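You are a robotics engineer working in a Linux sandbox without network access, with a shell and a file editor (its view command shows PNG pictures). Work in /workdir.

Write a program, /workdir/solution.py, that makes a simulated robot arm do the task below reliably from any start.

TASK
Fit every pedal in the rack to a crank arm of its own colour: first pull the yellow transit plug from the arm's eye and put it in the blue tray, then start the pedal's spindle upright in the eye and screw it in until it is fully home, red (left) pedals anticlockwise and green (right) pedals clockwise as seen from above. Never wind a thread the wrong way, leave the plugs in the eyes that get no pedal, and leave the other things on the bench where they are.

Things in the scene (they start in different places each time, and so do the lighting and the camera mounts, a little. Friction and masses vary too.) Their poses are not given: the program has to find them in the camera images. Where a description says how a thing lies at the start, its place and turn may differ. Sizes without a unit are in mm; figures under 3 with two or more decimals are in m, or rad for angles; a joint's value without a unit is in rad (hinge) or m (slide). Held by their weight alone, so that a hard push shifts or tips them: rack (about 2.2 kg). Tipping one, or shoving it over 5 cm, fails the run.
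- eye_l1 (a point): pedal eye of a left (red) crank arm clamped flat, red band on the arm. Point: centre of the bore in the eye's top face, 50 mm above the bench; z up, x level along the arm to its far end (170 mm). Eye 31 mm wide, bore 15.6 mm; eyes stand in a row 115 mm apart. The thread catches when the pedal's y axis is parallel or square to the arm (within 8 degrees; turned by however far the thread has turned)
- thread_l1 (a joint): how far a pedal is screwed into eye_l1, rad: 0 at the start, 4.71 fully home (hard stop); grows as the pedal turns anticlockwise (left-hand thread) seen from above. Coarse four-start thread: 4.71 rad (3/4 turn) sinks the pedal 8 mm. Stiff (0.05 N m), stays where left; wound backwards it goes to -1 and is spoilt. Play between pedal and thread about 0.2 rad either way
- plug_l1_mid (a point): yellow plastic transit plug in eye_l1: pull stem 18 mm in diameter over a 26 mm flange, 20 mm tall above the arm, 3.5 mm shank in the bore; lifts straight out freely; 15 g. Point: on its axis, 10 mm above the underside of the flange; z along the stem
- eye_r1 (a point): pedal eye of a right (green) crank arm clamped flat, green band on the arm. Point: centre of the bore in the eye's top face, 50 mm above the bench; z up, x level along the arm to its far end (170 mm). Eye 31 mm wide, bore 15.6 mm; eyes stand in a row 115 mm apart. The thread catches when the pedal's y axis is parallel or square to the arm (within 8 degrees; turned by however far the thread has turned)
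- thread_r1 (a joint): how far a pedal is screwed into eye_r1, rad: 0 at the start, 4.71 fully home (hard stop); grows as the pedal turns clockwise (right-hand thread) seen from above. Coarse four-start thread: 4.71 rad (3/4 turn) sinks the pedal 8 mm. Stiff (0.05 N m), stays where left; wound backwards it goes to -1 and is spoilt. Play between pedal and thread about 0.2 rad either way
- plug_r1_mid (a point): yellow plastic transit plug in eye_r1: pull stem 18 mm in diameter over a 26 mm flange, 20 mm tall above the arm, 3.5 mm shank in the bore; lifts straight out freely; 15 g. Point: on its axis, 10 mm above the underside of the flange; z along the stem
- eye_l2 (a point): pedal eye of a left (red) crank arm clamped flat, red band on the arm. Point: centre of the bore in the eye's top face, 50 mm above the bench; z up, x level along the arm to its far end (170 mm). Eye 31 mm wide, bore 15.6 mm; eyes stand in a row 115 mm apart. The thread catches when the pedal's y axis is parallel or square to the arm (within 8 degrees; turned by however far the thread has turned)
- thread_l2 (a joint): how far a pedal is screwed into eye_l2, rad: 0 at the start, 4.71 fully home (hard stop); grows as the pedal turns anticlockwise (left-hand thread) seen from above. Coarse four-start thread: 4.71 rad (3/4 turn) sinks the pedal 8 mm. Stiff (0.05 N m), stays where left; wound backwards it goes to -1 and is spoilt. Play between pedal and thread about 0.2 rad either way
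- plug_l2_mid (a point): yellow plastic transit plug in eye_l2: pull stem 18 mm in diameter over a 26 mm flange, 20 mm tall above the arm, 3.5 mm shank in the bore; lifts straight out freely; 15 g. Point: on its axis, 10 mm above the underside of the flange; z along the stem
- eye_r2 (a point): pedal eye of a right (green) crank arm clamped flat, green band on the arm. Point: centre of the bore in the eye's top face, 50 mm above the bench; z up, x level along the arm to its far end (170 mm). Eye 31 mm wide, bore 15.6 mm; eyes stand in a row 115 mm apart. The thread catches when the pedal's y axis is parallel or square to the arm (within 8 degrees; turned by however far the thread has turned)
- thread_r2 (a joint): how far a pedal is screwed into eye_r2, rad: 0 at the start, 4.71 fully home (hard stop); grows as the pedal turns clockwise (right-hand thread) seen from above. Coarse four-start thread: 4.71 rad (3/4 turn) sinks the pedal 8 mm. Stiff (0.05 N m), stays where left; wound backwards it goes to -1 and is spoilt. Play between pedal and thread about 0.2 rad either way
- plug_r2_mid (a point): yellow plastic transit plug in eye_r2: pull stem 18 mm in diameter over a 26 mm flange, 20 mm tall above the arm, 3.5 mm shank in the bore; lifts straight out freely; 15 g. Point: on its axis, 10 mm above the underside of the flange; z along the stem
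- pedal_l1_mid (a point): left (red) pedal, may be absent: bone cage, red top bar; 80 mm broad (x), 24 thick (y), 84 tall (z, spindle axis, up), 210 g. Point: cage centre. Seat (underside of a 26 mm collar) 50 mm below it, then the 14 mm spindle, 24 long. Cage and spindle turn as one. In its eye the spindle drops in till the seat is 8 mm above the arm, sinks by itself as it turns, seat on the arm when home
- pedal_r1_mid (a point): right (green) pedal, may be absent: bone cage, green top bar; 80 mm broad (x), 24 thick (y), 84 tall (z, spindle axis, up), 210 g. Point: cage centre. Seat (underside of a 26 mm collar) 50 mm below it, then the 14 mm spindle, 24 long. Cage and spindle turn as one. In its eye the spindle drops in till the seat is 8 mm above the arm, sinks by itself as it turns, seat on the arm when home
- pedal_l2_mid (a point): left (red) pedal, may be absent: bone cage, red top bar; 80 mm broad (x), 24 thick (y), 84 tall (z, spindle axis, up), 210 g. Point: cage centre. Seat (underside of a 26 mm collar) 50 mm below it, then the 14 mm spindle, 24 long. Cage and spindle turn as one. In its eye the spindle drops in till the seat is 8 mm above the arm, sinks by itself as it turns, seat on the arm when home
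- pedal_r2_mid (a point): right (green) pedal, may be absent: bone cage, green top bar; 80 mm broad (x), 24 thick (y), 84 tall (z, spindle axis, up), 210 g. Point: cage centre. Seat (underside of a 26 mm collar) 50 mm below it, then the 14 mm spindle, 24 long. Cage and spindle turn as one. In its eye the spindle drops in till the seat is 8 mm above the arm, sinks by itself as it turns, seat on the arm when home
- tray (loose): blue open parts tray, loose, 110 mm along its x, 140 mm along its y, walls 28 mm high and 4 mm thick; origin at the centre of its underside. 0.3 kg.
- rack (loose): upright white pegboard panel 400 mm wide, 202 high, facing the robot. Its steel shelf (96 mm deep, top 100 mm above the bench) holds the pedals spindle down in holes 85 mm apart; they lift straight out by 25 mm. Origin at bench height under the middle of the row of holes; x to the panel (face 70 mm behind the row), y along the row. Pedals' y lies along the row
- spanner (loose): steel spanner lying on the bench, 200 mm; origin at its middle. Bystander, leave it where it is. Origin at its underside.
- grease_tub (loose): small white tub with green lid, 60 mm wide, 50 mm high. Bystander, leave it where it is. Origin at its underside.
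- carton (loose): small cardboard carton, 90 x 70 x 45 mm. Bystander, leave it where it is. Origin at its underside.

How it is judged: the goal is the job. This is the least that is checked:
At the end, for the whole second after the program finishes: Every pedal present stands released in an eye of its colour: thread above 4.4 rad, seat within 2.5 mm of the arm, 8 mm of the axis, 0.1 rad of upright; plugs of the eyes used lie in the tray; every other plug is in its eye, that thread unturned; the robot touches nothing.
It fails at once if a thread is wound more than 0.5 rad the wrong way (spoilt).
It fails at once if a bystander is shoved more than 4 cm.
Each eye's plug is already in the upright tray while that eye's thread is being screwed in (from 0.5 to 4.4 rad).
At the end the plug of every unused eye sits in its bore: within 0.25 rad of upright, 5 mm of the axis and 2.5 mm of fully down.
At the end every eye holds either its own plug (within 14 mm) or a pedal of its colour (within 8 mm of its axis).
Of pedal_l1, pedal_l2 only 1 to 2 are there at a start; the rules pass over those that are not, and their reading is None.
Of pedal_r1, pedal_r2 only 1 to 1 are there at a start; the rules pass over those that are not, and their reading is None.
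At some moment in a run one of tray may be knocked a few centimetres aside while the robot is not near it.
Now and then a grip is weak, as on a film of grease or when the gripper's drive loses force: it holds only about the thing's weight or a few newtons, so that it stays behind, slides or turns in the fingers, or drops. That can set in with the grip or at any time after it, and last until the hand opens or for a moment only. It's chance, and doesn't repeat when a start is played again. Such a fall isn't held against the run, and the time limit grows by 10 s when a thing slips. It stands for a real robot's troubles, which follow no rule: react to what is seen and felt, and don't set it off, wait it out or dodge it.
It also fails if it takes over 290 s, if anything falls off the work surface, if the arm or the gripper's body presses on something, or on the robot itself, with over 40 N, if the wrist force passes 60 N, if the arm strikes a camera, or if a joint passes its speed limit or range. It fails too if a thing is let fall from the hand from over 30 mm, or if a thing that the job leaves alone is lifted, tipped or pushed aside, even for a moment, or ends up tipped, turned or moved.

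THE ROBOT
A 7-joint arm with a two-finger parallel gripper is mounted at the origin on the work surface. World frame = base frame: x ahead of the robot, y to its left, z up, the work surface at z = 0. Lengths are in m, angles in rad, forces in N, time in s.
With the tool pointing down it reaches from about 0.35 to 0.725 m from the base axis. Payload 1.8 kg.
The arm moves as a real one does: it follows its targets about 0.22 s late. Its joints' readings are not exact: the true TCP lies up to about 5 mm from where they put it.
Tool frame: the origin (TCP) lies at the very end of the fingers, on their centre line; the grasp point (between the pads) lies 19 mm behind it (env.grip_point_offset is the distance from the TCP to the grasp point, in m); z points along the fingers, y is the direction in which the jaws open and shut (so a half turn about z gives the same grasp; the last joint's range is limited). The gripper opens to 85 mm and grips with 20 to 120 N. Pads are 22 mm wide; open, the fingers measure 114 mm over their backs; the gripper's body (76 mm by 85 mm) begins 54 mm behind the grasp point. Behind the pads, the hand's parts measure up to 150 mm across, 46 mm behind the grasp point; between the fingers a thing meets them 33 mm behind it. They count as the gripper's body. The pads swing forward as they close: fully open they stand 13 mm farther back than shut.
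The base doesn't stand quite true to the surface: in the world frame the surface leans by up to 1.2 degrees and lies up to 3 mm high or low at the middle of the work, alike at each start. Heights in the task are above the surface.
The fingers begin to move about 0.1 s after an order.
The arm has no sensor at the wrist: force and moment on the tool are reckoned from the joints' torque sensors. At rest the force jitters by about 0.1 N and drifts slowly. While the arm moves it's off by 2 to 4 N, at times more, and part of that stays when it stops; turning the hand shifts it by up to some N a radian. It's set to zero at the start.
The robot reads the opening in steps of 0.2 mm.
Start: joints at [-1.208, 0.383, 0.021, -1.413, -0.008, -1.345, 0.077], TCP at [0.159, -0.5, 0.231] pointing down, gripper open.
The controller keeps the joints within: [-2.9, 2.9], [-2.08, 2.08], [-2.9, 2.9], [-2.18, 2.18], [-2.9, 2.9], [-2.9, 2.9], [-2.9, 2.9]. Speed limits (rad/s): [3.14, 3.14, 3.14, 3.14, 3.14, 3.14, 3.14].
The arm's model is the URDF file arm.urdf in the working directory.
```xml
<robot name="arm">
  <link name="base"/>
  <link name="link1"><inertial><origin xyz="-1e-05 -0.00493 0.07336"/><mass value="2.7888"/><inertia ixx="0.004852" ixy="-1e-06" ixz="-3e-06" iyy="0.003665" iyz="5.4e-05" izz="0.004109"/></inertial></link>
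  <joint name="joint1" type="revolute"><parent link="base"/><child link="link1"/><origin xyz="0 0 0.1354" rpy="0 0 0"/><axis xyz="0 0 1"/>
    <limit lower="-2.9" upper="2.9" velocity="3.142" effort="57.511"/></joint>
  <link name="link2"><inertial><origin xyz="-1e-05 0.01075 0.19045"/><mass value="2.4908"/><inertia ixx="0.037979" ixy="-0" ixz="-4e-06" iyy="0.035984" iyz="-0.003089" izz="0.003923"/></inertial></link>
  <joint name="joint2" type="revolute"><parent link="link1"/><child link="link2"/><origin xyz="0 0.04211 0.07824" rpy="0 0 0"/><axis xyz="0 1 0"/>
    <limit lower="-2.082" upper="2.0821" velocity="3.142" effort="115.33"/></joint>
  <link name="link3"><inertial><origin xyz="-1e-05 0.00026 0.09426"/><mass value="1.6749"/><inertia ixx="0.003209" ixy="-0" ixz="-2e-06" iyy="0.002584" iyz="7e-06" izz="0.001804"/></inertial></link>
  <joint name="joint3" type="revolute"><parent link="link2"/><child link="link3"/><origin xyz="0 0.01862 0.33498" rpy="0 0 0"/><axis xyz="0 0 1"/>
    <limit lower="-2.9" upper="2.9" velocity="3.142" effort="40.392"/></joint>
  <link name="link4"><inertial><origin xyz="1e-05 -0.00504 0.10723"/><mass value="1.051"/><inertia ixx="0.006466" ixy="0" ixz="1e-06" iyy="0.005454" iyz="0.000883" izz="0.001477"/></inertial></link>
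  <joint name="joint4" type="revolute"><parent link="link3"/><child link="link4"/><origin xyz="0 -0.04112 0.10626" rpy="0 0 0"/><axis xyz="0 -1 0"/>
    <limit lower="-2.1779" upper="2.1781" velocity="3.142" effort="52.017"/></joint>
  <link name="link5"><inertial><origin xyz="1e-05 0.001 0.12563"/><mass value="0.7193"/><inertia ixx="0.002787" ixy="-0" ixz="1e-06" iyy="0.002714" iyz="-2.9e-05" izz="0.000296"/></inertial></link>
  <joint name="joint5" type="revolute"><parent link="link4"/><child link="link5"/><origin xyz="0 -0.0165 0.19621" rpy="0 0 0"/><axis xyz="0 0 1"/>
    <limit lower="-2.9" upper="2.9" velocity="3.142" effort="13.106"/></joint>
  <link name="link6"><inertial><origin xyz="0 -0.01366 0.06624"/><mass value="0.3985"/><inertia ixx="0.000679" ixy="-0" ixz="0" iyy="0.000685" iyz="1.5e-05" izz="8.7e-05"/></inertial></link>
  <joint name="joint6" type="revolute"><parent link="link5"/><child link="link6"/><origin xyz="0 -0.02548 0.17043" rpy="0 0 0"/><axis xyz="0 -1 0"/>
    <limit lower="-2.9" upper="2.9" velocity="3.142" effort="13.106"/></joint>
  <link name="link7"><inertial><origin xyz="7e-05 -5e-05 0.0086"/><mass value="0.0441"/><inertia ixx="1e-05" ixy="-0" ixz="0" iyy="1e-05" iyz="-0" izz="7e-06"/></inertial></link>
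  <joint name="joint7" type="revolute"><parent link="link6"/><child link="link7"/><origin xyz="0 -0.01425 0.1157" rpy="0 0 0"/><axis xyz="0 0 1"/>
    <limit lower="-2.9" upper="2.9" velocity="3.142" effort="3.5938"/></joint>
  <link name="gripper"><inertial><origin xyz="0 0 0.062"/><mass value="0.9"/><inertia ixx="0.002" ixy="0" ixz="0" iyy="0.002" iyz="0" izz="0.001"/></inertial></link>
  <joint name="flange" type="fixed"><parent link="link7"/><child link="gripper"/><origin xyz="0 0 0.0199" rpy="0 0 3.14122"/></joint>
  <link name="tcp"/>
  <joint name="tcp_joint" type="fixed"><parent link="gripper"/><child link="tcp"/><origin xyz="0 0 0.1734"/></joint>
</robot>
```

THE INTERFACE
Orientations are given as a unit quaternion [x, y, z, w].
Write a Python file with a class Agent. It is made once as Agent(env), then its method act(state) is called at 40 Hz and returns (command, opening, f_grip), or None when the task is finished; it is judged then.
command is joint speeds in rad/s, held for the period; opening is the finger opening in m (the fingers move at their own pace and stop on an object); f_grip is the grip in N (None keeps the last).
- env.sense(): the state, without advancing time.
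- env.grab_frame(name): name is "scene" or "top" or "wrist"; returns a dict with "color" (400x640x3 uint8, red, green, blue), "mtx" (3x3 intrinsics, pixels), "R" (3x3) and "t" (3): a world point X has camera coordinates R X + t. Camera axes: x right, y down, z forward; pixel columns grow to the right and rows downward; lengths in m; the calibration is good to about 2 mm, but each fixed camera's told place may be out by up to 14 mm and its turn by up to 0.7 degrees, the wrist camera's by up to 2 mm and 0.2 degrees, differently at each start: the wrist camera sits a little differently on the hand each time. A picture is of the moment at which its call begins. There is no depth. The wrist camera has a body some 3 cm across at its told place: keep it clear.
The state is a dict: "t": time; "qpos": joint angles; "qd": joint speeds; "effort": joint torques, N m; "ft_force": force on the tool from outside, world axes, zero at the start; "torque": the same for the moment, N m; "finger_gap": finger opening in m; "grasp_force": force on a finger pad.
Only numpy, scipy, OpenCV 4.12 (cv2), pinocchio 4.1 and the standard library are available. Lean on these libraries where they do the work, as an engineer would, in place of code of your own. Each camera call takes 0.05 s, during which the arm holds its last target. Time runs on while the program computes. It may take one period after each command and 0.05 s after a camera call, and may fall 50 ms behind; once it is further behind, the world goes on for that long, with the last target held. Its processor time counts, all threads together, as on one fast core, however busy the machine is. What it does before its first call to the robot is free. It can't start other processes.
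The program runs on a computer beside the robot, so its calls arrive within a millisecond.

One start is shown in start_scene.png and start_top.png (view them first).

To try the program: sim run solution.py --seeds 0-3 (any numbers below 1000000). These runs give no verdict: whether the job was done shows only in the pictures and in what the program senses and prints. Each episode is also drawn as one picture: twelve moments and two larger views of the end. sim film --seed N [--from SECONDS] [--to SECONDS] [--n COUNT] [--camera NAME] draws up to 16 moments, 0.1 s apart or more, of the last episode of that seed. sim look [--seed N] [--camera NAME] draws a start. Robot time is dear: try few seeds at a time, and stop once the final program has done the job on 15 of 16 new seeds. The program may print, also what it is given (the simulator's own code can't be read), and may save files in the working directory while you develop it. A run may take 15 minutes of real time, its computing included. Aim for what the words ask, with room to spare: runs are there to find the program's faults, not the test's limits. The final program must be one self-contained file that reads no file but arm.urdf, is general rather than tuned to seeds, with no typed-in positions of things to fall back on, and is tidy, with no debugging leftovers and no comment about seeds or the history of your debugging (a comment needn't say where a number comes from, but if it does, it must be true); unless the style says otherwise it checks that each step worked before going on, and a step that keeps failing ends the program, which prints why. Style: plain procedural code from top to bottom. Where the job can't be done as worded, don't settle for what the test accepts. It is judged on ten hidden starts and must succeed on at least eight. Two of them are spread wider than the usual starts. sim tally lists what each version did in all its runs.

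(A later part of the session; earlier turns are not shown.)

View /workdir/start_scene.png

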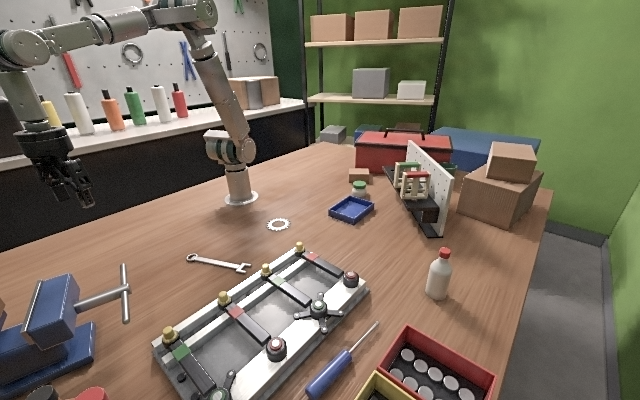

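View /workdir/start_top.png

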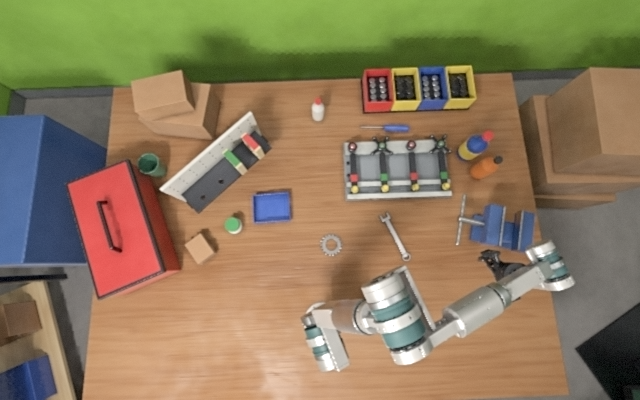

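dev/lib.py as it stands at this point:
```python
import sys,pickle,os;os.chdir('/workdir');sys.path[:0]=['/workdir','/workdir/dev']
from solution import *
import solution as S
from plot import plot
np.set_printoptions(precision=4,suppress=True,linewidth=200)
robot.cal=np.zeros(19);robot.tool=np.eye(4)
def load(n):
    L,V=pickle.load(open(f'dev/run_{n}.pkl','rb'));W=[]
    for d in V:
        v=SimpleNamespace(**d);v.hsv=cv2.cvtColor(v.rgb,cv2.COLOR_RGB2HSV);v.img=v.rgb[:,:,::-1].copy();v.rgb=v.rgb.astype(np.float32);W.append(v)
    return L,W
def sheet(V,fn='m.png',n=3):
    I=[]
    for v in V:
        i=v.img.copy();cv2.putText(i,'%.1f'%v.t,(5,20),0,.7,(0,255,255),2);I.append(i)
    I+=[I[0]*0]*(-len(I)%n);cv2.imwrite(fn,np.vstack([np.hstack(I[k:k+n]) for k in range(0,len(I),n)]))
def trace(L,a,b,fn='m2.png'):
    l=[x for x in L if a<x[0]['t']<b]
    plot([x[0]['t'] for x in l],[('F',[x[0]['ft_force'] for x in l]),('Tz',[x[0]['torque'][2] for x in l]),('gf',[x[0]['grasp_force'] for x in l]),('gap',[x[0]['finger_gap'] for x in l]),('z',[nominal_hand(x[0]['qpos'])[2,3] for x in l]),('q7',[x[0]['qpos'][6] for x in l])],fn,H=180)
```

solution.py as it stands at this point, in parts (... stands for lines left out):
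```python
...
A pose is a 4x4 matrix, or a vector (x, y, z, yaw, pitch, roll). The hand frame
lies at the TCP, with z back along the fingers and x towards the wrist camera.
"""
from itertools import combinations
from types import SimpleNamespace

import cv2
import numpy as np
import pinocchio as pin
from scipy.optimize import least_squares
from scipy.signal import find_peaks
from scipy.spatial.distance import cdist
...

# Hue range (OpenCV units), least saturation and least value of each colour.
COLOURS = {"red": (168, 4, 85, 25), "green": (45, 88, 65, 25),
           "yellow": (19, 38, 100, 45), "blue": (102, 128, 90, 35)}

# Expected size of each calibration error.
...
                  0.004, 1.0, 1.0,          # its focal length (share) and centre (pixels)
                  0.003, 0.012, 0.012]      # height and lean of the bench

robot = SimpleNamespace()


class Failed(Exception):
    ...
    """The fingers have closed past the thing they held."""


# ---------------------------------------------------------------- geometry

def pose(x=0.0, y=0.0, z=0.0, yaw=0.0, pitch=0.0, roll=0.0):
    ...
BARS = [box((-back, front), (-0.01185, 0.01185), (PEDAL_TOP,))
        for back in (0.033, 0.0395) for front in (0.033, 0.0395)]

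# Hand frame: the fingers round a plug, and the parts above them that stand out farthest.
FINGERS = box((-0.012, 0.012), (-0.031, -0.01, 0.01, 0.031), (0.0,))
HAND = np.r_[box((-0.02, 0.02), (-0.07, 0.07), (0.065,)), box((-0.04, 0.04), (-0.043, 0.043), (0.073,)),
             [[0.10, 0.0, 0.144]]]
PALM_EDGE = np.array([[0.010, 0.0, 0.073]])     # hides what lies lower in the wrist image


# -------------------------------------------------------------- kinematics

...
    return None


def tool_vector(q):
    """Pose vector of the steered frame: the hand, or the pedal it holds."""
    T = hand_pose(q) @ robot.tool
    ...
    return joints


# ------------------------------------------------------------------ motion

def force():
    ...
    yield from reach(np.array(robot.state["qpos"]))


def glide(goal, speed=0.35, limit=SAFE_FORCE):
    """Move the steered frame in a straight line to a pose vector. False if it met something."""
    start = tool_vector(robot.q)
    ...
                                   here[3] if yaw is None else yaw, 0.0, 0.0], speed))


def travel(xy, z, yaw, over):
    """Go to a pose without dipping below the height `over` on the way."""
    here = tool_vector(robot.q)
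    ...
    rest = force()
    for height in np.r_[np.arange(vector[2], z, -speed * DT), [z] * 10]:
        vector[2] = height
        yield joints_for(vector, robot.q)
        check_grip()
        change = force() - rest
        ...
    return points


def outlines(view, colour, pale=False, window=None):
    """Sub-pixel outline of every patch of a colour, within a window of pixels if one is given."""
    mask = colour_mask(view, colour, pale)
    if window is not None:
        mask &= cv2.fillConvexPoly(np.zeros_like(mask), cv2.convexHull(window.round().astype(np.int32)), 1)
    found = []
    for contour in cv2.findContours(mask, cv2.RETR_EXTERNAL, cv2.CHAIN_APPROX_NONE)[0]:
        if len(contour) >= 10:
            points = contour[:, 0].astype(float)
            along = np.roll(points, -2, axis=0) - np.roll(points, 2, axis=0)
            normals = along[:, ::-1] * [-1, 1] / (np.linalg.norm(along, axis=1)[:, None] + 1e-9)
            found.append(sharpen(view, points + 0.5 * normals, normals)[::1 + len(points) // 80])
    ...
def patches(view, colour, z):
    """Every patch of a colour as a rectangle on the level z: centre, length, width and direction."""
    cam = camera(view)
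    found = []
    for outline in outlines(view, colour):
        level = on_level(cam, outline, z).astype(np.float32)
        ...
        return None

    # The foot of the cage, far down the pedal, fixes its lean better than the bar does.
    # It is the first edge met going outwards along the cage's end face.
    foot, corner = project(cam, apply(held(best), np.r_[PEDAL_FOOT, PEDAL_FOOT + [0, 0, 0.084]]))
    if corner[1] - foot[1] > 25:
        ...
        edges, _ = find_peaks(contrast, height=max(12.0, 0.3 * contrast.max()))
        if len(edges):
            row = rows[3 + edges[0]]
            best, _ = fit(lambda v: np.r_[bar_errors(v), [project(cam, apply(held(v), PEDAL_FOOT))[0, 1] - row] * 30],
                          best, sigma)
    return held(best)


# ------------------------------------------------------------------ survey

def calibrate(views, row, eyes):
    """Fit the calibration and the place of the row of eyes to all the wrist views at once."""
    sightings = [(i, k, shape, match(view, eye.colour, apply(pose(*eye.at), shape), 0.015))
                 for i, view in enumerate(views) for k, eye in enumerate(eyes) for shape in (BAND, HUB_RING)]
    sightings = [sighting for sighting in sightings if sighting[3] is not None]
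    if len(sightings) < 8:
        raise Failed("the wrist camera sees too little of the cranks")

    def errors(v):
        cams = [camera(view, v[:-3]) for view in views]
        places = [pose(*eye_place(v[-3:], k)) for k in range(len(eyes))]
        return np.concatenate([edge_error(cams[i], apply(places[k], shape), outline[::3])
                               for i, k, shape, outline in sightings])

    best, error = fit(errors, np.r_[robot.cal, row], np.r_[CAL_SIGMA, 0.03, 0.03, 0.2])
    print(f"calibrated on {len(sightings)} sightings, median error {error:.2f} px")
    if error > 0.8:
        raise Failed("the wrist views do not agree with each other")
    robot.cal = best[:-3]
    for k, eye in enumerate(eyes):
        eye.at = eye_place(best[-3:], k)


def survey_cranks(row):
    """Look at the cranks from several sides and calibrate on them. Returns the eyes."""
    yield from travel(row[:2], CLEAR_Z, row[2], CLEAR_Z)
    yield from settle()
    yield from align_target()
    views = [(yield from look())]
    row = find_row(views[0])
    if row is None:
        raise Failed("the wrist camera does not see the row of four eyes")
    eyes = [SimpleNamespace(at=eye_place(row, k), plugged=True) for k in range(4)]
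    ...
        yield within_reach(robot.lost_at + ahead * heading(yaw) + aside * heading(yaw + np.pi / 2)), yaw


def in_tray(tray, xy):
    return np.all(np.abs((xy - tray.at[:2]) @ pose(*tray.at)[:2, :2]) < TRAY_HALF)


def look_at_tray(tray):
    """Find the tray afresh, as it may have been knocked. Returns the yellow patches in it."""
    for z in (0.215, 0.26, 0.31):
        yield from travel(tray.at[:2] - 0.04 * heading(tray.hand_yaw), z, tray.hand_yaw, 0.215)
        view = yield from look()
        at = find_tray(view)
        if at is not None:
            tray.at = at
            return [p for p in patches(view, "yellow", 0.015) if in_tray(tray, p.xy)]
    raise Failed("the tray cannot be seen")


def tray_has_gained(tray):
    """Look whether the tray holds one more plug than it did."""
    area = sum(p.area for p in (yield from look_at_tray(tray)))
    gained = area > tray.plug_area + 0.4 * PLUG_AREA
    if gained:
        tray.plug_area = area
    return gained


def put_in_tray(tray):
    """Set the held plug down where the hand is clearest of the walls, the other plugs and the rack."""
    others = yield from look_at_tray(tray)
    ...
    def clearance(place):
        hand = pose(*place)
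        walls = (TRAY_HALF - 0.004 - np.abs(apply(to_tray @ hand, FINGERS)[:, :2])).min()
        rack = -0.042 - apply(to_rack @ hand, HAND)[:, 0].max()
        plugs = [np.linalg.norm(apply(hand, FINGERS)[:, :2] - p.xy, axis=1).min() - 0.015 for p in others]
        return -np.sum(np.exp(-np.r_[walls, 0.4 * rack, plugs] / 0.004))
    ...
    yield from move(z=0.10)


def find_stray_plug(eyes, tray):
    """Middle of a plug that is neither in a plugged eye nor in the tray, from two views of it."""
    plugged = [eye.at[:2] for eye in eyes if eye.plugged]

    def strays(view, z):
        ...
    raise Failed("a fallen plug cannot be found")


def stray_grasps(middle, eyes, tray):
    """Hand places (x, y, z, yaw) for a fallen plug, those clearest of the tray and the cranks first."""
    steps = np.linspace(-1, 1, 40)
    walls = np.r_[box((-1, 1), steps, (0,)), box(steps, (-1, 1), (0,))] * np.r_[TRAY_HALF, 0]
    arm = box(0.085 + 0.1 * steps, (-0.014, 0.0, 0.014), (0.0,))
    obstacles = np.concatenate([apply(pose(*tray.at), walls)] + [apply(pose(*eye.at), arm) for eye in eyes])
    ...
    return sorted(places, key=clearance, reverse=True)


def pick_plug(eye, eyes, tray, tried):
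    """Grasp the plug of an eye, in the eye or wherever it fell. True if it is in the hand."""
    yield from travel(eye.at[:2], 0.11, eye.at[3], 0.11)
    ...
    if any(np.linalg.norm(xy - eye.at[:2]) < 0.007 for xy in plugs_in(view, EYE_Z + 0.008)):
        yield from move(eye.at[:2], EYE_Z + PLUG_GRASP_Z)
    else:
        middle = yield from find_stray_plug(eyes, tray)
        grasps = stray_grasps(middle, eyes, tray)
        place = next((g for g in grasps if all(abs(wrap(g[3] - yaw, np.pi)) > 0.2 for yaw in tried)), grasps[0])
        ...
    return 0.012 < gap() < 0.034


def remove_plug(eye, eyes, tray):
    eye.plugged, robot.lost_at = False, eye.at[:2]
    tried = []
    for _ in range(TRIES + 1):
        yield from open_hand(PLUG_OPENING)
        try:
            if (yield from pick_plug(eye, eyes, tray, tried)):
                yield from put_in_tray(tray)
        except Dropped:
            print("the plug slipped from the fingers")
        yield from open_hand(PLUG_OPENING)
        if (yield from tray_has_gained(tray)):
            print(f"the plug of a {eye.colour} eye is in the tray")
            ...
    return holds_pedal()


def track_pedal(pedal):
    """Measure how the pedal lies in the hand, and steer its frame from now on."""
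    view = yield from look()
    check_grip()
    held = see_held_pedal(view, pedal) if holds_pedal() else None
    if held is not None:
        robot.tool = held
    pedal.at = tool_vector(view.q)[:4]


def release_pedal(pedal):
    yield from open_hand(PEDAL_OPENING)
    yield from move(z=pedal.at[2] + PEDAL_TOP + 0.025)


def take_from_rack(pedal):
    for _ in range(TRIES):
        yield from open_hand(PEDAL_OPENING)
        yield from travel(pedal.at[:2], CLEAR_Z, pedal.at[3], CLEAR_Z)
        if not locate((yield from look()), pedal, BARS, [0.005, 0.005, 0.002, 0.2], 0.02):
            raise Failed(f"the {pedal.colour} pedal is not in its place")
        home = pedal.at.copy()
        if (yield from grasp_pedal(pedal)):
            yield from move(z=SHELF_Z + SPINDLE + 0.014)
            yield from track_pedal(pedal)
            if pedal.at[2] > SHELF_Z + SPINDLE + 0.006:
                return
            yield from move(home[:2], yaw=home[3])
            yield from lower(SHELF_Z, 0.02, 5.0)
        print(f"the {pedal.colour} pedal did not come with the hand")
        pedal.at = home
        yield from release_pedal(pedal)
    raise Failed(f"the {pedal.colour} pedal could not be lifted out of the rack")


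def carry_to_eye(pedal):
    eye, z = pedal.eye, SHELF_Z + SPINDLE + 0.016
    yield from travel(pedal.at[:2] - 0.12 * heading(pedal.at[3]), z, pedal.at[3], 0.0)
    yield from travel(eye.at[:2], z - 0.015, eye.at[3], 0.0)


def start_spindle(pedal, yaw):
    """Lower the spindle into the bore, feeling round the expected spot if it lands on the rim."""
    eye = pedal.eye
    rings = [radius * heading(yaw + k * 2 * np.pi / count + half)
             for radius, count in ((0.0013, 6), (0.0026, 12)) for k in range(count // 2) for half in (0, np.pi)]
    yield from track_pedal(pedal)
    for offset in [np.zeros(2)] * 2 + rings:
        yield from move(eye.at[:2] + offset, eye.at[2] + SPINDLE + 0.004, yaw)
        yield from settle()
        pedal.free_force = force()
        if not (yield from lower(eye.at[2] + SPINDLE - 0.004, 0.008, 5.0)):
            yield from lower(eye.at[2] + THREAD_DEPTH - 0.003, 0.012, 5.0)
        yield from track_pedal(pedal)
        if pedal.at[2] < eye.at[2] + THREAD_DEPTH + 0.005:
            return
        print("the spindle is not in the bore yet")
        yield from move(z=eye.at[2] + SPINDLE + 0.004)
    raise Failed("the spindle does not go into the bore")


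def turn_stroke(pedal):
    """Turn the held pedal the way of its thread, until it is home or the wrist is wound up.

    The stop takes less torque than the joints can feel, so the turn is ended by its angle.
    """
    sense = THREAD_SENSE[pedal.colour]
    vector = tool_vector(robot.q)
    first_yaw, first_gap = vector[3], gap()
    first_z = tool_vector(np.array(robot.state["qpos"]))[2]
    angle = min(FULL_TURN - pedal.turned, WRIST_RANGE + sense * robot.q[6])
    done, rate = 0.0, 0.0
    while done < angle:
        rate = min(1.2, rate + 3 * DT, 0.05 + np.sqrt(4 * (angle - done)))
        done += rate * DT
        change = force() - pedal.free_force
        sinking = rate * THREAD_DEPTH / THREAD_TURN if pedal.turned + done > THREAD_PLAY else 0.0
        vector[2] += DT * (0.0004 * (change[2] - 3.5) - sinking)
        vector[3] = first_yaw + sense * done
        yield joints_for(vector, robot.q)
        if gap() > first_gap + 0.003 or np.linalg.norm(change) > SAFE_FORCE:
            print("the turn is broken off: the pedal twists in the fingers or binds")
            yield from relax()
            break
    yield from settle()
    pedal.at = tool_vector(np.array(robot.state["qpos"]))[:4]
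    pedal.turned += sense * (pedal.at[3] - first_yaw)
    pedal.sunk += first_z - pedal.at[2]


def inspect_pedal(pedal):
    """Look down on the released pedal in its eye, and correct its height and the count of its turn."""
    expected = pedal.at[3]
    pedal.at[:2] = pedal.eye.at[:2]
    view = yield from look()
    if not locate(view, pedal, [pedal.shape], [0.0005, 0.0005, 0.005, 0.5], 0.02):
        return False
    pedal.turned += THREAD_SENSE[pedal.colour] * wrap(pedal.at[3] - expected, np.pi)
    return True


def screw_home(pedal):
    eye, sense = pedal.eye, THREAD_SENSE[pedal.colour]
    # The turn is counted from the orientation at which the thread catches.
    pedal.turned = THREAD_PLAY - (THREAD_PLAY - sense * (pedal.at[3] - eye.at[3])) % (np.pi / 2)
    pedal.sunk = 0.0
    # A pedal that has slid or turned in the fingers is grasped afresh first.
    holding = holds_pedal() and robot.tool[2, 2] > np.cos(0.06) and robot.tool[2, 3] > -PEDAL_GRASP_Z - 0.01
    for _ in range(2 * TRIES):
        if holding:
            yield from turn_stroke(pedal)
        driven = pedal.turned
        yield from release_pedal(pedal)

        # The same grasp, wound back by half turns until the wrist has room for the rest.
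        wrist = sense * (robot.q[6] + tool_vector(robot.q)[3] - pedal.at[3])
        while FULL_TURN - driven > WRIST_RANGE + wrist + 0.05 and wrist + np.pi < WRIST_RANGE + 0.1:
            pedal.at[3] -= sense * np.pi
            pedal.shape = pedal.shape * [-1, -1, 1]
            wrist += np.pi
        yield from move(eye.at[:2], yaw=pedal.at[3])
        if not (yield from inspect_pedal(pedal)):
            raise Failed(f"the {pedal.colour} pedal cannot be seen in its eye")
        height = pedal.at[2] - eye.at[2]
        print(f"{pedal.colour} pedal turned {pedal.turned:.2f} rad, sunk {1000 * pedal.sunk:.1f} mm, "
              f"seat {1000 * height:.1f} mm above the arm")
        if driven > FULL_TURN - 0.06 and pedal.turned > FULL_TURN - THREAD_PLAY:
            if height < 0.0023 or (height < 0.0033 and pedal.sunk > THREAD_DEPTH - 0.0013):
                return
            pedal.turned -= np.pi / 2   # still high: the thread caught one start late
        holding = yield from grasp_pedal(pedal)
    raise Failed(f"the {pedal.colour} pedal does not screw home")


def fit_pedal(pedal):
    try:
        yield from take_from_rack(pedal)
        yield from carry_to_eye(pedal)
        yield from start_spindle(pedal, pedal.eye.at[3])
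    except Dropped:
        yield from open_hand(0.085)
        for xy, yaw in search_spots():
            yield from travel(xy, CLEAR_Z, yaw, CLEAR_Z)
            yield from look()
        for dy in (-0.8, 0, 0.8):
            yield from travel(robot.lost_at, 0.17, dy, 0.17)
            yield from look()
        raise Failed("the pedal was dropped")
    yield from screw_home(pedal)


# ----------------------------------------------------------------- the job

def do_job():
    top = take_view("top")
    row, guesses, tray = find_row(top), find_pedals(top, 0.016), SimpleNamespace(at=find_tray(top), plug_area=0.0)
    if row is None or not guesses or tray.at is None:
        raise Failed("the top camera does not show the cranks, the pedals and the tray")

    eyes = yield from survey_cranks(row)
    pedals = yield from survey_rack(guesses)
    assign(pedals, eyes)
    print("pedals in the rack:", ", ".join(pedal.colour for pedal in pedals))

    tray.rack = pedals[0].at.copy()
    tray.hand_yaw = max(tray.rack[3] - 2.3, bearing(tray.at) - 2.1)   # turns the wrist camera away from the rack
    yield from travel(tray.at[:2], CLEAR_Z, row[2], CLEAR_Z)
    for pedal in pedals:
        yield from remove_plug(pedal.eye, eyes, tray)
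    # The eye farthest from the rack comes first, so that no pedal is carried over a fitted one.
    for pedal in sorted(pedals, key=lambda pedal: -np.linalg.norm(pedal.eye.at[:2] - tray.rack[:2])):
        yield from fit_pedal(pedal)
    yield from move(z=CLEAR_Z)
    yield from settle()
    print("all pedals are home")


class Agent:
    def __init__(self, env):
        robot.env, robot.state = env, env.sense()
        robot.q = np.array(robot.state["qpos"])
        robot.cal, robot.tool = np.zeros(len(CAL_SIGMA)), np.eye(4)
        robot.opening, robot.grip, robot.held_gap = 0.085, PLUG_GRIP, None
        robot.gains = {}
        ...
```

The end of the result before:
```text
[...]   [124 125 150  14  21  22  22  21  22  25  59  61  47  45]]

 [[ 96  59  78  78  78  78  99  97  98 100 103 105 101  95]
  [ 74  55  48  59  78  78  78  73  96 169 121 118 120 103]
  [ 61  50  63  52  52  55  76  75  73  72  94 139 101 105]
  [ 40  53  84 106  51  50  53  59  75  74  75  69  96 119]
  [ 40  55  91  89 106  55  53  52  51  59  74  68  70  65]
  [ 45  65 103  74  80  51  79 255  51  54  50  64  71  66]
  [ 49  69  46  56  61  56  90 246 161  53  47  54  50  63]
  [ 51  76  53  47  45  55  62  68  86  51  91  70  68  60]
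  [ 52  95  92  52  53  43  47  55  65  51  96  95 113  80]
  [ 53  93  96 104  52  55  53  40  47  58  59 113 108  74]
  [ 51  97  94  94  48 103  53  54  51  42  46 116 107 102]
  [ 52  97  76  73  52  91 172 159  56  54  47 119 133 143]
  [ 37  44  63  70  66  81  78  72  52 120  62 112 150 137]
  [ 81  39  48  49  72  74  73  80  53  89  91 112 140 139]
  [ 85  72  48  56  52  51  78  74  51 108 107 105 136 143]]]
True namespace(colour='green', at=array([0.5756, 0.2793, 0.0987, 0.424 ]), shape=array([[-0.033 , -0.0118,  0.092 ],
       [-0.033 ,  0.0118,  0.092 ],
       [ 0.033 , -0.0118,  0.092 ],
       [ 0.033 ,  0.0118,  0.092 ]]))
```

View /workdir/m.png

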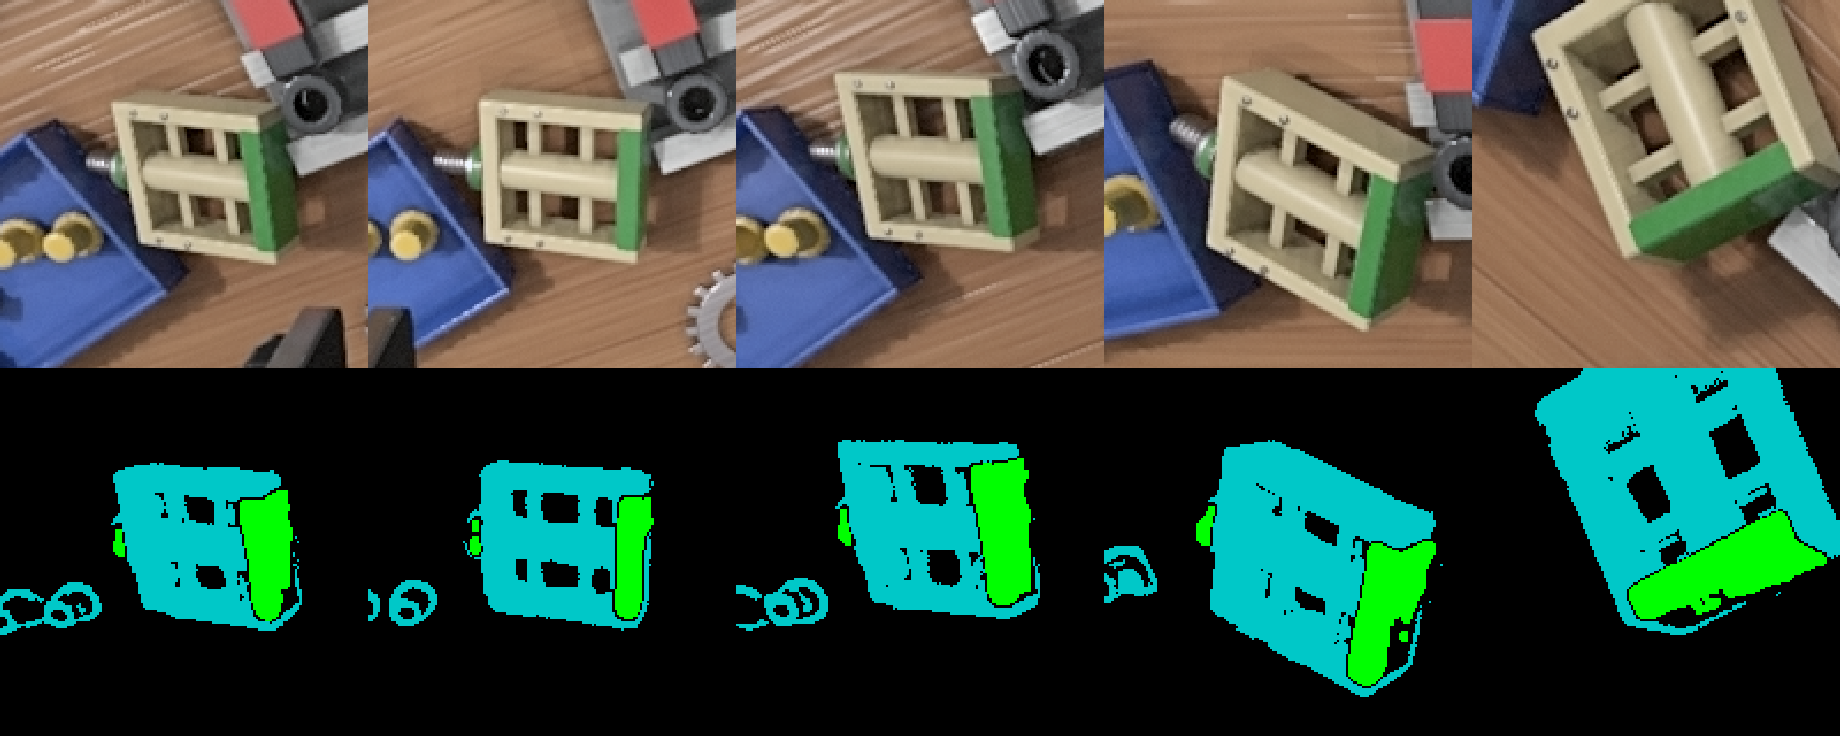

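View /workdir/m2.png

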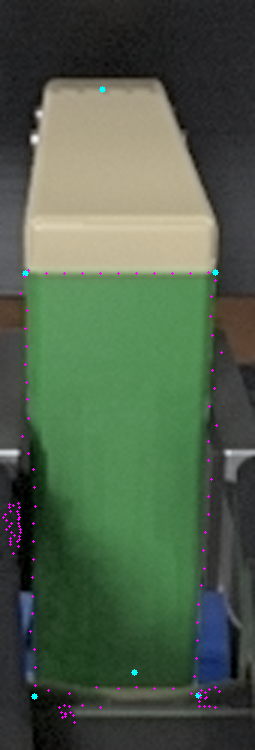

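```bash
cd /workdir; python3 - <<'E'
exec(open('/workdir/dev/ed.py').read())
rep('''robot = SimpleNamespace()
''','''robot = SimpleNamespace()   # readings, targets and calibration
scene = SimpleNamespace()   # eyes, pedals, tray and rack, as far as they are known
''')
rep('''"yellow": (19, 38, 100, 45), "blue": (102, 128, 90, 35)}''','''"yellow": (19, 38, 100, 45), "blue": (102, 128, 90, 35), "bone": (18, 45, 75, 50)}''')
rep('''
# Hand frame: the fingers''','''CAGE_MID = 0.050
CAGE_HALF = np.array([0.040, 0.012, 0.042])
CAGE = box((-1, 1), (-1, 1), (-1, 1)) * CAGE_HALF + [0, 0, CAGE_MID]

# Hand frame: the fingers''')
rep("[[0.10, 0.0, 0.144]]]","box((0.066, 0.098), (0.0,), (0.128, 0.160)), box((-0.05, 0.05), (-0.05, 0.05), (0.2, 0.3))]")
rep("apply(to_rack @ hand, HAND)","apply(to_rack @ hand, HAND[HAND[:, 2] < 0.19])")

between("def tool_vector","# ------------------------------------------------------------------ motion",'''def vector_of(T, near_yaw):
    roll, pitch, yaw = pin.rpy.matrixToRpy(T[:3, :3])
    return np.r_[T[:3, 3], near_yaw + wrap(yaw - near_yaw), pitch, roll]


def tool_vector(q):
    """Pose vector of the steered frame: the hand, or the pedal it holds."""
    return vector_of(hand_pose(q) @ robot.tool, q[0] - q[6])


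def joints_for(vector, q, tool):
    joints = solve_joints(pose(*vector) @ np.linalg.inv(tool), q)
    if joints is None or np.abs(joints - q).max() > 0.5:
        raise Failed(f"the pose {np.round(vector, 3)} is out of reach")
    return joints


def straight_path(q, start, goal, tool):
    """Joint path from q that takes the frame `tool` in a straight line between two pose vectors."""
    count = 2 + int(np.linalg.norm((goal - start) / [0.015, 0.015, 0.015, 0.1, 0.1, 0.1]))
    path = [q]
    for vector in np.linspace(start, goal, count)[1:]:
        path.append(joints_for(vector, path[-1], tool))
    return np.array(path)


''')
between("def glide(","def travel(",'''def follow(path, speed=0.35, limit=SAFE_FORCE):
    """Run smoothly along a joint path. False if the hand met something."""
    distance = np.linalg.norm(nominal_hand(path[-1])[:3, 3] - nominal_hand(path[0])[:3, 3])
    turn = np.abs(np.diff(path, axis=0)).sum(axis=0).max()
    seconds = max(0.2, distance / speed, 1.8 * distance ** 0.5, turn / 1.3, 0.8 * turn ** 0.5)
    u = np.linspace(0, 1, round(seconds / DT) + 1)[1:]
    rest = force()
    for joints in CubicSpline(np.linspace(0, 1, len(path)), path)(u * u * (3 - 2 * u)):
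        yield from reach(joints)
        check_grip()
        if np.linalg.norm(force() - rest) > limit:
            yield from relax()
            return False
    return True


def move(xy=None, z=None, yaw=None, speed=0.35):
    """Take the steered frame straight to an upright pose; what is not given stays. False if it met something."""
    here = tool_vector(robot.q)
    goal = np.r_[here[:2] if xy is None else xy[:2], here[2] if z is None else z,
                 here[3] if yaw is None else yaw, 0.0, 0.0]
    return (yield from follow(straight_path(robot.q, here, goal, robot.tool), speed))


''')
s=s.replace("joints_for(vector, robot.q)","joints_for(vector, robot.q, robot.tool)")
rep("from scipy.optimize","from scipy.interpolate import CubicSpline\nfrom scipy.optimize")

# vision
between("def outlines(","    found = []\n    for contour",'''def outlines(view, colour, pale=False, window=None):
    """Sub-pixel outline of every patch of a colour, within a window of pixels if one is given."""
    mask = colour_mask(view, colour, pale)
    if window is not None:
        mask &= cv2.fillConvexPoly(np.zeros_like(mask), cv2.convexHull(window.round().astype(np.int32)), 1)
    return trace(view, mask)


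def trace(view, mask):
''')
between("    # It is the first edge met","            best, _ = fit(lambda v: np.r_[bar",'''    # It is the edge that lies where it lay before, or else the first strong one going down the end face.
    foot, corner = project(cam, apply(held(best), np.r_[PEDAL_FOOT, PEDAL_FOOT + [0, 0, 2 * CAGE_HALF[2]]]))
    if corner[1] - foot[1] > 25:
        rows = foot[1] + np.arange(14, -14, -0.25)
        strip = sample(view, np.dstack(np.meshgrid(foot[0] + np.arange(-12, 13), rows)))
        contrast = np.linalg.norm(strip[6:] - strip[:-6], axis=2).mean(axis=1)
        edges = rows[3 + find_peaks(contrast, height=max(12.0, 0.3 * contrast.max()))[0]]
        if len(edges):
            moved = np.abs(edges - project(cam, apply(robot.tool, PEDAL_FOOT))[0, 1])
            row = edges[moved.argmin() if moved.min() < 1.5 else 0]
''')
rep('''    return held(best)

''','''    return held(best)


def find_cages(view, pedal):
    """Patches that may be a loose pedal: outline, middle on the bench and direction of the top bar."""
    cam, bar = camera(view), colour_mask(view, pedal.colour)
    mask = cv2.morphologyEx(bar | colour_mask(view, "bone", True), cv2.MORPH_CLOSE, np.ones((5, 5)))
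    others = [apply(pose(*other.at), CAGE) for other in scene.pedals if other is not pedal]
    cages = []
    for outline in trace(view, mask):
        level = on_level(cam, outline, 0.02)
        inside = cv2.fillPoly(np.zeros_like(bar), [outline.round().astype(np.int32)], 1) & bar
        if (0.002 < cv2.contourArea(level.astype(np.float32)) < 0.018 and inside.sum() > 100
                and 0.05 < inside.sum() / cv2.contourArea(outline.astype(np.float32)) < 0.6
                and all(np.mean(edge_error(cam, other, outline) < 3) < 0.5 for other in others)):
            xy = np.array(cv2.minAreaRect(level.astype(np.float32))[0])
            top = on_level(cam, np.median(np.argwhere(inside)[:, ::-1], axis=0)[None], 0.02)[0]
            cages.append(SimpleNamespace(cam=cam, outline=outline, xy=xy, top=bearing(top - xy)))
    return cages


def cage_pose(cages):
    """Pose of a loose pedal from its outlines in several views, or None if they do not fit one."""
    def placed(v, lie):
        return pose(*v[:3]) @ pose(yaw=v[3], pitch=v[4], roll=v[5]) @ lie @ pose(z=-CAGE_MID)

    fits = []
    for height, lie in ((CAGE_HALF[1], pose(yaw=np.pi / 2, roll=np.pi / 2)), (CAGE_HALF[0], pose(pitch=np.pi / 2))):
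        best, error = fit(lambda v: np.concatenate([edge_error(c.cam, apply(placed(v, lie), CAGE), c.outline)
                                                    for c in cages]),
                          np.r_[cages[-1].xy, height, cages[-1].top, 0, 0], [0.05, 0.05, 0.05, 1, 1, 1])
        fits.append((error, placed(best, lie)))
    error, T = min(fits, key=lambda f: f[0])
    return T if error < 1.2 else None

''')

# scene namespace
for a,b in (("def in_tray(tray, xy):\n","def in_tray(xy):\n    tray = scene.tray\n"),("in_tray(tray, ","in_tray("),
  ("def look_at_tray(tray):","def look_at_tray():"),("look_at_tray(tray)","look_at_tray()"),("tray_has_gained(tray)","tray_has_gained()"),("put_in_tray(tray)","put_in_tray()"),
  ("find_stray_plug(eyes, tray)","find_stray_plug()"),("stray_grasps(middle, eyes, tray)","stray_grasps(middle)"),("pick_plug(eye, eyes, tray, tried)","pick_plug(eye, tried)"),
  ("remove_plug(eye, eyes, tray)","remove_plug(eye)"),("remove_plug(pedal.eye, eyes, tray)","remove_plug(pedal.eye)"),("tray.rack","scene.rack")):
    assert a in s,a
    s=s.replace(a,b)
rep('''patches in it."""
''','''patches in it."""
    tray = scene.tray
''')
rep('''one more plug than it did."""
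''','''one more plug than it did."""
    tray = scene.tray
''')
rep('''    others = yield from look_at_tray()
''','''    tray = scene.tray
    others = yield from look_at_tray()
''')
rep("for eye in eyes if eye.plugged]","for eye in scene.eyes if eye.plugged]")
rep('''the cranks first."""
''','''the cranks first."""
    tray, eyes = scene.tray, scene.eyes
''')

between("def track_pedal","def turn_stroke",'''def track_pedal(pedal):
    """Measure how the pedal lies in the hand, and steer its frame from now on."""
    view = yield from look()
    check_grip()
    held = see_held_pedal(view, pedal) if holds_pedal() and robot.tool[2, 2] > 0.85 else None
    if held is not None:
        robot.tool = held
    pedal.at = tool_vector(view.q)[:4]


def release_pedal(pedal):
    yield from open_hand(PEDAL_OPENING)
    yield from move(z=pedal.at[2] + PEDAL_TOP + 0.025)


def stands_at(pedal, place):
    """Look whether the pedal stands upright at a place, and if so measure it from straight above."""
    yaw = place[3]
    for _ in range(2):
        yield from travel(place[:2], CLEAR_Z, yaw, CLEAR_Z)
        view = yield from look()
        bars = [p for p in patches(view, pedal.colour, place[2] + PEDAL_TOP)
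                if p.length > 0.045 and np.linalg.norm(p.xy - place[:2]) < 0.02]
        turn = wrap(bars[0].yaw - yaw, np.pi) if bars else 0.0
        yaw += turn
        if abs(turn) < 0.15:
            break
    pedal.at = np.r_[place[:3], yaw]
    return locate(view, pedal, BARS, [0.005, 0.005, 0.002, 0.2], 0.015)


def lift_from_rack(pedal):
    """Grasp the pedal below the hand and lift it clear of the shelf. If it slides, put it back: False."""
    home = pedal.at.copy()
    if (yield from grasp_pedal(pedal)):
        yield from move(z=SHELF_Z + SPINDLE + 0.014)
        yield from track_pedal(pedal)
        if pedal.at[2] > SHELF_Z + SPINDLE + 0.006:
            return True
        yield from move(home[:2], yaw=home[3])
        yield from lower(SHELF_Z, 0.02, 5.0)
    print(f"the {pedal.colour} pedal did not come with the hand")
    pedal.at = home
    yield from release_pedal(pedal)
    return False


def carry_to_eye(pedal):
    eye, z = pedal.eye, SHELF_Z + SPINDLE + 0.016
    yield from travel(pedal.at[:2] - 0.12 * heading(scene.rack[3]), z, pedal.at[3], 0.0)
    yield from travel(eye.at[:2], z - 0.015, eye.at[3], 0.0)


def start_spindle(pedal):
    """Lower the spindle into the bore, feeling round the expected spot if it lands on the rim."""
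    eye = pedal.eye
    rings = [radius * heading(eye.at[3] + k * 2 * np.pi / count + half)
             for radius, count in ((0.0014, 6), (0.0028, 12)) for k in range(count // 2) for half in (0, np.pi)]
    yield from track_pedal(pedal)
    for offset in [np.zeros(2)] * 2 + rings:
        yield from move(eye.at[:2] + offset, eye.at[2] + SPINDLE + 0.005)
        yield from settle()
        pedal.free_force = force()
        if not (yield from lower(eye.at[2] + SPINDLE - 0.005, 0.008, 5.0)):
            yield from lower(eye.at[2] + THREAD_DEPTH - 0.004, 0.012, 5.0)
        yield from track_pedal(pedal)
        if pedal.at[2] < eye.at[2] + THREAD_DEPTH + 0.005:
            return
        print("the spindle is not in the bore yet")
        yield from move(z=eye.at[2] + SPINDLE + 0.005)
    raise Failed("the spindle does not go into the bore")


def find_fallen_pedal(pedal):
    """Pose of a pedal that fell from the hand, from three views of it."""
    for xy, yaw in search_spots():
        yield from travel(xy, 0.28, yaw, CLEAR_Z)
        seen = find_cages((yield from look()), pedal)
        if not seen:
            continue
        guess, cages = min(seen, key=lambda c: np.linalg.norm(c.xy - robot.lost_at)).xy, []
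        for back, aside in ((0.06, 0.07), (0.06, -0.07), (0.02, 0.0)):
            yield from travel(within_reach(guess - back * heading(yaw) + aside * heading(yaw + np.pi / 2)),
                              0.21, yaw, 0.21)
            cages += [c for c in find_cages((yield from look()), pedal) if np.linalg.norm(c.xy - guess) < 0.06]
        T = cage_pose(cages) if len(cages) >= 2 else None
        if T is not None:
            return T
    raise Failed(f"the fallen {pedal.colour} pedal cannot be found")


def hand_is_clear(q, pedal):
    """Whether the hand above the fingers keeps off the bench, the cranks, the rack and the other pedals."""
    points = apply(hand_pose(q), HAND)
    blocks = [(scene.rack, (-0.05, -0.33, -0.1), (0.09, 0.33, 0.11))]
    blocks += [(eye.at, (-0.025, -0.06, -0.05), (0.2, 0.06, 0.012)) for eye in scene.eyes]
    blocks += [(other.at, (-0.05, -0.05, 0), (0.05, 0.05, 0.1)) for other in scene.pedals if other is not pedal]
    for place, low, high in blocks:
        local = apply(np.linalg.inv(pose(*place)), points)
        if np.any(np.all((local > low) & (local < high), axis=1)):
            return False
    return points[:, 2].min() > 0.02


def rescue_plans(pedal, T):
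    """Ways to grasp a fallen pedal with the hand leaning, and to stand it up over its eye.

    Each is the pedal's pose in the hand, the opening and four joint paths: over, down, up and across.
    """
    axis = int(abs(T[2, 1]) > abs(T[2, 0]))
    face, up = np.eye(3)[axis] * np.sign(T[2, axis]), np.eye(3)[2]
    tcp = face * (CAGE_HALF[axis] - 0.021) + up * PEDAL_GRASP_Z
    opening = min(0.085, 2 * CAGE_HALF[1 - axis] + 0.02)
    leans = sorted((0.6, 0.75, 0.9, 1.1, 1.3), key=lambda t: max(
        np.pi / 2 - t, np.arccos(T[2, :3] @ (np.cos(t) * face + np.sin(t) * up))))
    for lean, side, unwind, quarters in product(leans, (1, -1), (0, -1, 1), (0, 1, -1, 2, -2, 3, -3)):
        back, camera_side = np.cos(lean) * face + np.sin(lean) * up, side * (np.sin(lean) * face - np.cos(lean) * up)
        grasp = np.eye(4)
        grasp[:3] = np.c_[camera_side, np.cross(back, camera_side), back, tcp]
        held, here = np.linalg.inv(grasp), tool_vector(robot.q)
        hand = vector_of(T @ grasp, here[3] + 2 * np.pi * unwind)
        near = np.r_[hand[:3] + 0.06 * (T @ grasp)[:3, 2], hand[3:]]
        lying = vector_of(T, 0.0)
        raised = lying + [0, 0, 0.20 - lying[2], 0, 0, 0]
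        yaw = lying[3] + wrap(pedal.eye.at[3] - lying[3], np.pi / 2) + quarters * np.pi / 2
        standing = np.r_[pedal.eye.at[:2], 0.18, yaw, 0, 0]
        legs = [(here, np.r_[near[:2], CLEAR_Z, near[3:]], np.eye(4)), (np.r_[near[:2], CLEAR_Z, near[3:]], near, np.eye(4)),
                (near, hand, np.eye(4)), (lying, raised, held), (raised, standing, held),
                (standing, standing - [0, 0, 0.18 - EYE_Z, 0, 0, 0], held)]
        paths = [[robot.q]]
        try:
            for leg in legs:
                paths.append(straight_path(paths[-1][-1], *leg))
        except Failed:
            continue
        if all(hand_is_clear(q, pedal) for path in paths[1:] for q in path[::-3]):
            yield held, opening, paths[1:-1]


def rescue_pedal(pedal):
    """Pick up a fallen pedal and leave it standing in its eye."""
    T = yield from find_fallen_pedal(pedal)
    yield from travel(within_reach(T[:2, 3]), CLEAR_Z, bearing(T[:2, 3]), CLEAR_Z)
    plan = next(rescue_plans(pedal, T), None)
    if plan is None:
        raise Failed(f"the fallen {pedal.colour} pedal lies where the hand cannot stand it up")
    held, opening, (over, down, reach_in, lift, across) = plan
    yield from open_hand(opening)
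    if not ((yield from follow(over)) and (yield from follow(down, 0.15))):
        raise Failed("the arm ran into something on its way to a fallen pedal")
    yield from settle()
    if (yield from follow(reach_in, 0.02, 8.0)):
        yield from settle()
        yield from close_hand(PEDAL_GRIP)
        if abs(gap() - 2 * np.abs(held[1, :3]) @ CAGE_HALF) < 0.004:
            robot.tool = held
            if not ((yield from follow(lift, 0.15)) and (yield from follow(across, 0.2))):
                raise Failed("the arm ran into something with a fallen pedal")
            yield from start_spindle(pedal)
    yield from open_hand(opening)
    yield from withdraw()


def withdraw():
    """Draw a leaning hand back along its fingers, raise it and point it down again."""
    here = tool_vector(robot.q)
    back = here + np.r_[0.07 * pose(*here)[:3, 2], 0, 0, 0]
    high = np.r_[back[:2], 0.27, back[3:]]
    yield from follow(straight_path(robot.q, here, back, robot.tool), 0.08)
    yield from follow(straight_path(robot.q, back, high, robot.tool))
    xy = within_reach(high[:2])
    upright = solve_joints(pose(*xy, 0.27, bearing(xy)), np.r_[bearing(xy), robot.start[1:6], 0.0])
    yield from follow(np.array([robot.q, upright]))


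''')
between("def fit_pedal","# ---------------------------------",'''def bring_to_eye(pedal):
    """Get the pedal's spindle into its eye, from the rack or from wherever it falls on the way."""
    home, in_eye = pedal.at.copy(), pedal.eye.at + [0, 0, THREAD_DEPTH, 0]
    in_rack, robot.lost_at = True, home[:2]
    for _ in range(TRIES + 1):
        yield from open_hand(PEDAL_OPENING)
        try:
            in_rack = in_rack and (yield from stands_at(pedal, home))
            if in_rack:
                if (yield from lift_from_rack(pedal)):
                    in_rack = False
                    yield from carry_to_eye(pedal)
                    yield from start_spindle(pedal)
                    return
            elif (yield from stands_at(pedal, in_eye)):
                return
            else:
                yield from rescue_pedal(pedal)
        except Dropped:
            print(f"the {pedal.colour} pedal slipped from the fingers")
            yield from open_hand(PEDAL_OPENING)
            yield from withdraw()
    raise Failed(f"the {pedal.colour} pedal could not be brought to its eye")


''')
between("def do_job","class Agent",'''def do_job():
    top = take_view("top")
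    row, guesses, tray_at = find_row(top), find_pedals(top, 0.016), find_tray(top)
    if row is None or not guesses or tray_at is None:
        raise Failed("the top camera does not show the cranks, the pedals and the tray")

    scene.eyes = yield from survey_cranks(row)
    scene.pedals = yield from survey_rack(guesses)
    scene.rack = scene.pedals[0].at.copy()
    assign(scene.pedals, scene.eyes)
    print("pedals in the rack:", ", ".join(pedal.colour for pedal in scene.pedals))

    # Over the tray the hand turns its camera away from the rack.
    hand_yaw = max(scene.rack[3] - 2.3, bearing(tray_at) - 2.1)
    scene.tray = SimpleNamespace(at=tray_at, hand_yaw=hand_yaw, plug_area=0.0)
    yield from travel(within_reach(tray_at[:2]), CLEAR_Z, row[2], CLEAR_Z)
    for pedal in scene.pedals:
        yield from remove_plug(pedal.eye)

    # The eye farthest from the rack comes first, so that no pedal is carried over a fitted one.
    for pedal in sorted(scene.pedals, key=lambda pedal: -np.linalg.norm(pedal.eye.at[:2] - scene.rack[:2])):
        yield from bring_to_eye(pedal)
        yield from screw_home(pedal)
    yield from move(z=CLEAR_Z)
    yield from settle()
    print("all pedals are home")


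''')
rep('''        robot.q = np.array(robot.state["qpos"])
''','''        robot.q = robot.start = np.array(robot.state["qpos"])
''')
rep("import combinations","import combinations, product")
save()
E
cat > dev/t10.py <<'E'
from lib import *
import time
def near(V,t): return min(V,key=lambda v:abs(v.t-t))
L,V=load('drop1');robot.cal=V[-1].cal
p=SimpleNamespace(colour='green');scene.pedals=[p];scene.rack=np.array([.5756,.2793,.1,.424])
scene.eyes=[SimpleNamespace(at=np.array([.4511+.0022*k,-.0479-.115*k,.05,.02])) for k in range(4)];p.eye=scene.eyes[2]
C={t:find_cages(near(V,t),p) for t in(73.7,74.9,78.3,82.6)};print({t:[(c.xy,c.top) for c in C[t]] for t in C})
for ts in((73.7,74.9),(78.3,82.6),(73.7,74.9,78.3,82.6)):
    T=cage_pose([C[t][0] for t in ts]);print(None if T is None else vector_of(T,0))
robot.q=near(V,73.7).q;robot.start=V[0].q
t=time.time();pl=next(rescue_plans(p,T),None);print(time.time()-t,pl and (pl[0],[a[-1] for a in pl[2]]))
ok=0;rng=np.random.default_rng(0)
for i in range(24):
    xy=np.array([rng.uniform(.36,.5),rng.uniform(-.3,.25)]);a=i*2*np.pi/24
    T=pose(*xy,.012,a)@pose(yaw=np.pi/2,roll=np.pi/2)@pose(z=-.05);p.eye=scene.eyes[i%4]
    robot.q=solve_joints(pose(*within_reach(xy),.245,bearing(xy)),np.r_[bearing(xy),robot.start[1:6],0])
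    t=time.time();pl=next(rescue_plans(p,T),None);print(xy,round(a,2),i%4,'%.1fs'%(time.time()-t),pl and (pl[0][2,2].round(2),pl[2][-1][-1].round(1)))
E
python3 dev/t10.py
```

```text
{73.7: [(array([0.4286, 0.0314]), np.float64(-1.9288154008239142))], 74.9: [(array([0.4293, 0.0324]), np.float64(-2.0942987839901916))], 78.3: [(array([0.4298, 0.0316]), np.float64(-1.8455420845548967))], 82.6: [(array([0.4265, 0.032 ]), np.float64(-2.0546641886014223))]}
[ 0.4485  0.0736  0.0096 -0.3574 -0.0696  1.3151]
[ 0.4484  0.0736  0.0098 -0.3585 -0.0674  1.3041]
[ 0.4485  0.0734  0.0101 -0.3563 -0.0624  1.3081]
0.22263741493225098 (array([[-0.    ,  0.6816, -0.7317,  0.05  ],
       [-1.    , -0.    , -0.    , -0.    ],
       [ 0.    ,  0.7317,  0.6816, -0.0343],
       [ 0.    ,  0.    ,  0.    ,  1.    ]]), [array([-0.3024,  0.0816,  0.021 , -1.8138,  0.5073, -1.2096, -1.6838]), array([-0.3143,  0.335 ,  0.021 , -2.0617,  0.6848, -0.7949, -2.0244]), array([-0.2505,  0.4578,  0.021 , -2.0826,  0.8088, -0.6609, -2.1264]), array([-0.2311,  0.1276,  0.021 , -1.8742,  0.5301, -1.0842, -1.6783]), array([-0.1027,  0.3219,  0.021 , -1.8557, -0.9583, -1.1227, -1.1683])])
[ 0.4492 -0.1516] 0.0 0 0.7s None
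[ 0.3657 -0.2909] 0.26 1 1.0s None
[0.4739 0.202 ] 0.52 2 0.7s None
[0.4449 0.1012] 0.79 3 0.9s None
[0.4361 0.2143] 1.05 0 0.8s None
[ 0.4742 -0.2985] 1.31 1 1.0s None
[ 0.48   -0.2815] 1.57 2 1.0s None
[ 0.4622 -0.2034] 1.83 3 0.6s None
[ 0.4808 -0.0022] 2.09 0 0.6s None
[ 0.402  -0.0675] 2.36 1 0.5s None
[ 0.364  -0.2316] 2.62 2 0.5s None
[0.4539 0.056 ] 2.88 3 0.5s None
[ 0.4462 -0.089 ] 3.14 0 0.5s None
[0.4996 0.2395] 3.4 1 0.6s None
[0.456  0.0578] 3.67 2 0.6s None
[ 0.4564 -0.0861] 3.93 3 1.0s None
[0.3789 0.0968] 4.19 0 0.6s None
[ 0.4335 -0.1294] 4.45 1 1.0s None
[0.428  0.1892] 4.71 2 0.0s (np.float64(0.68), array([-0.1,  0.3,  0. , -1.9, -1. , -1.1, -1.2]))
[ 0.4908 -0.1032] 4.97 3 1.1s None
[ 0.44  -0.123] 5.24 0 1.0s None
[ 0.4432 -0.1141] 5.5 1 1.0s None
[0.4148 0.1897] 5.76 2 1.1s None
[0.3918 0.0428] 6.02 3 0.9s None
```

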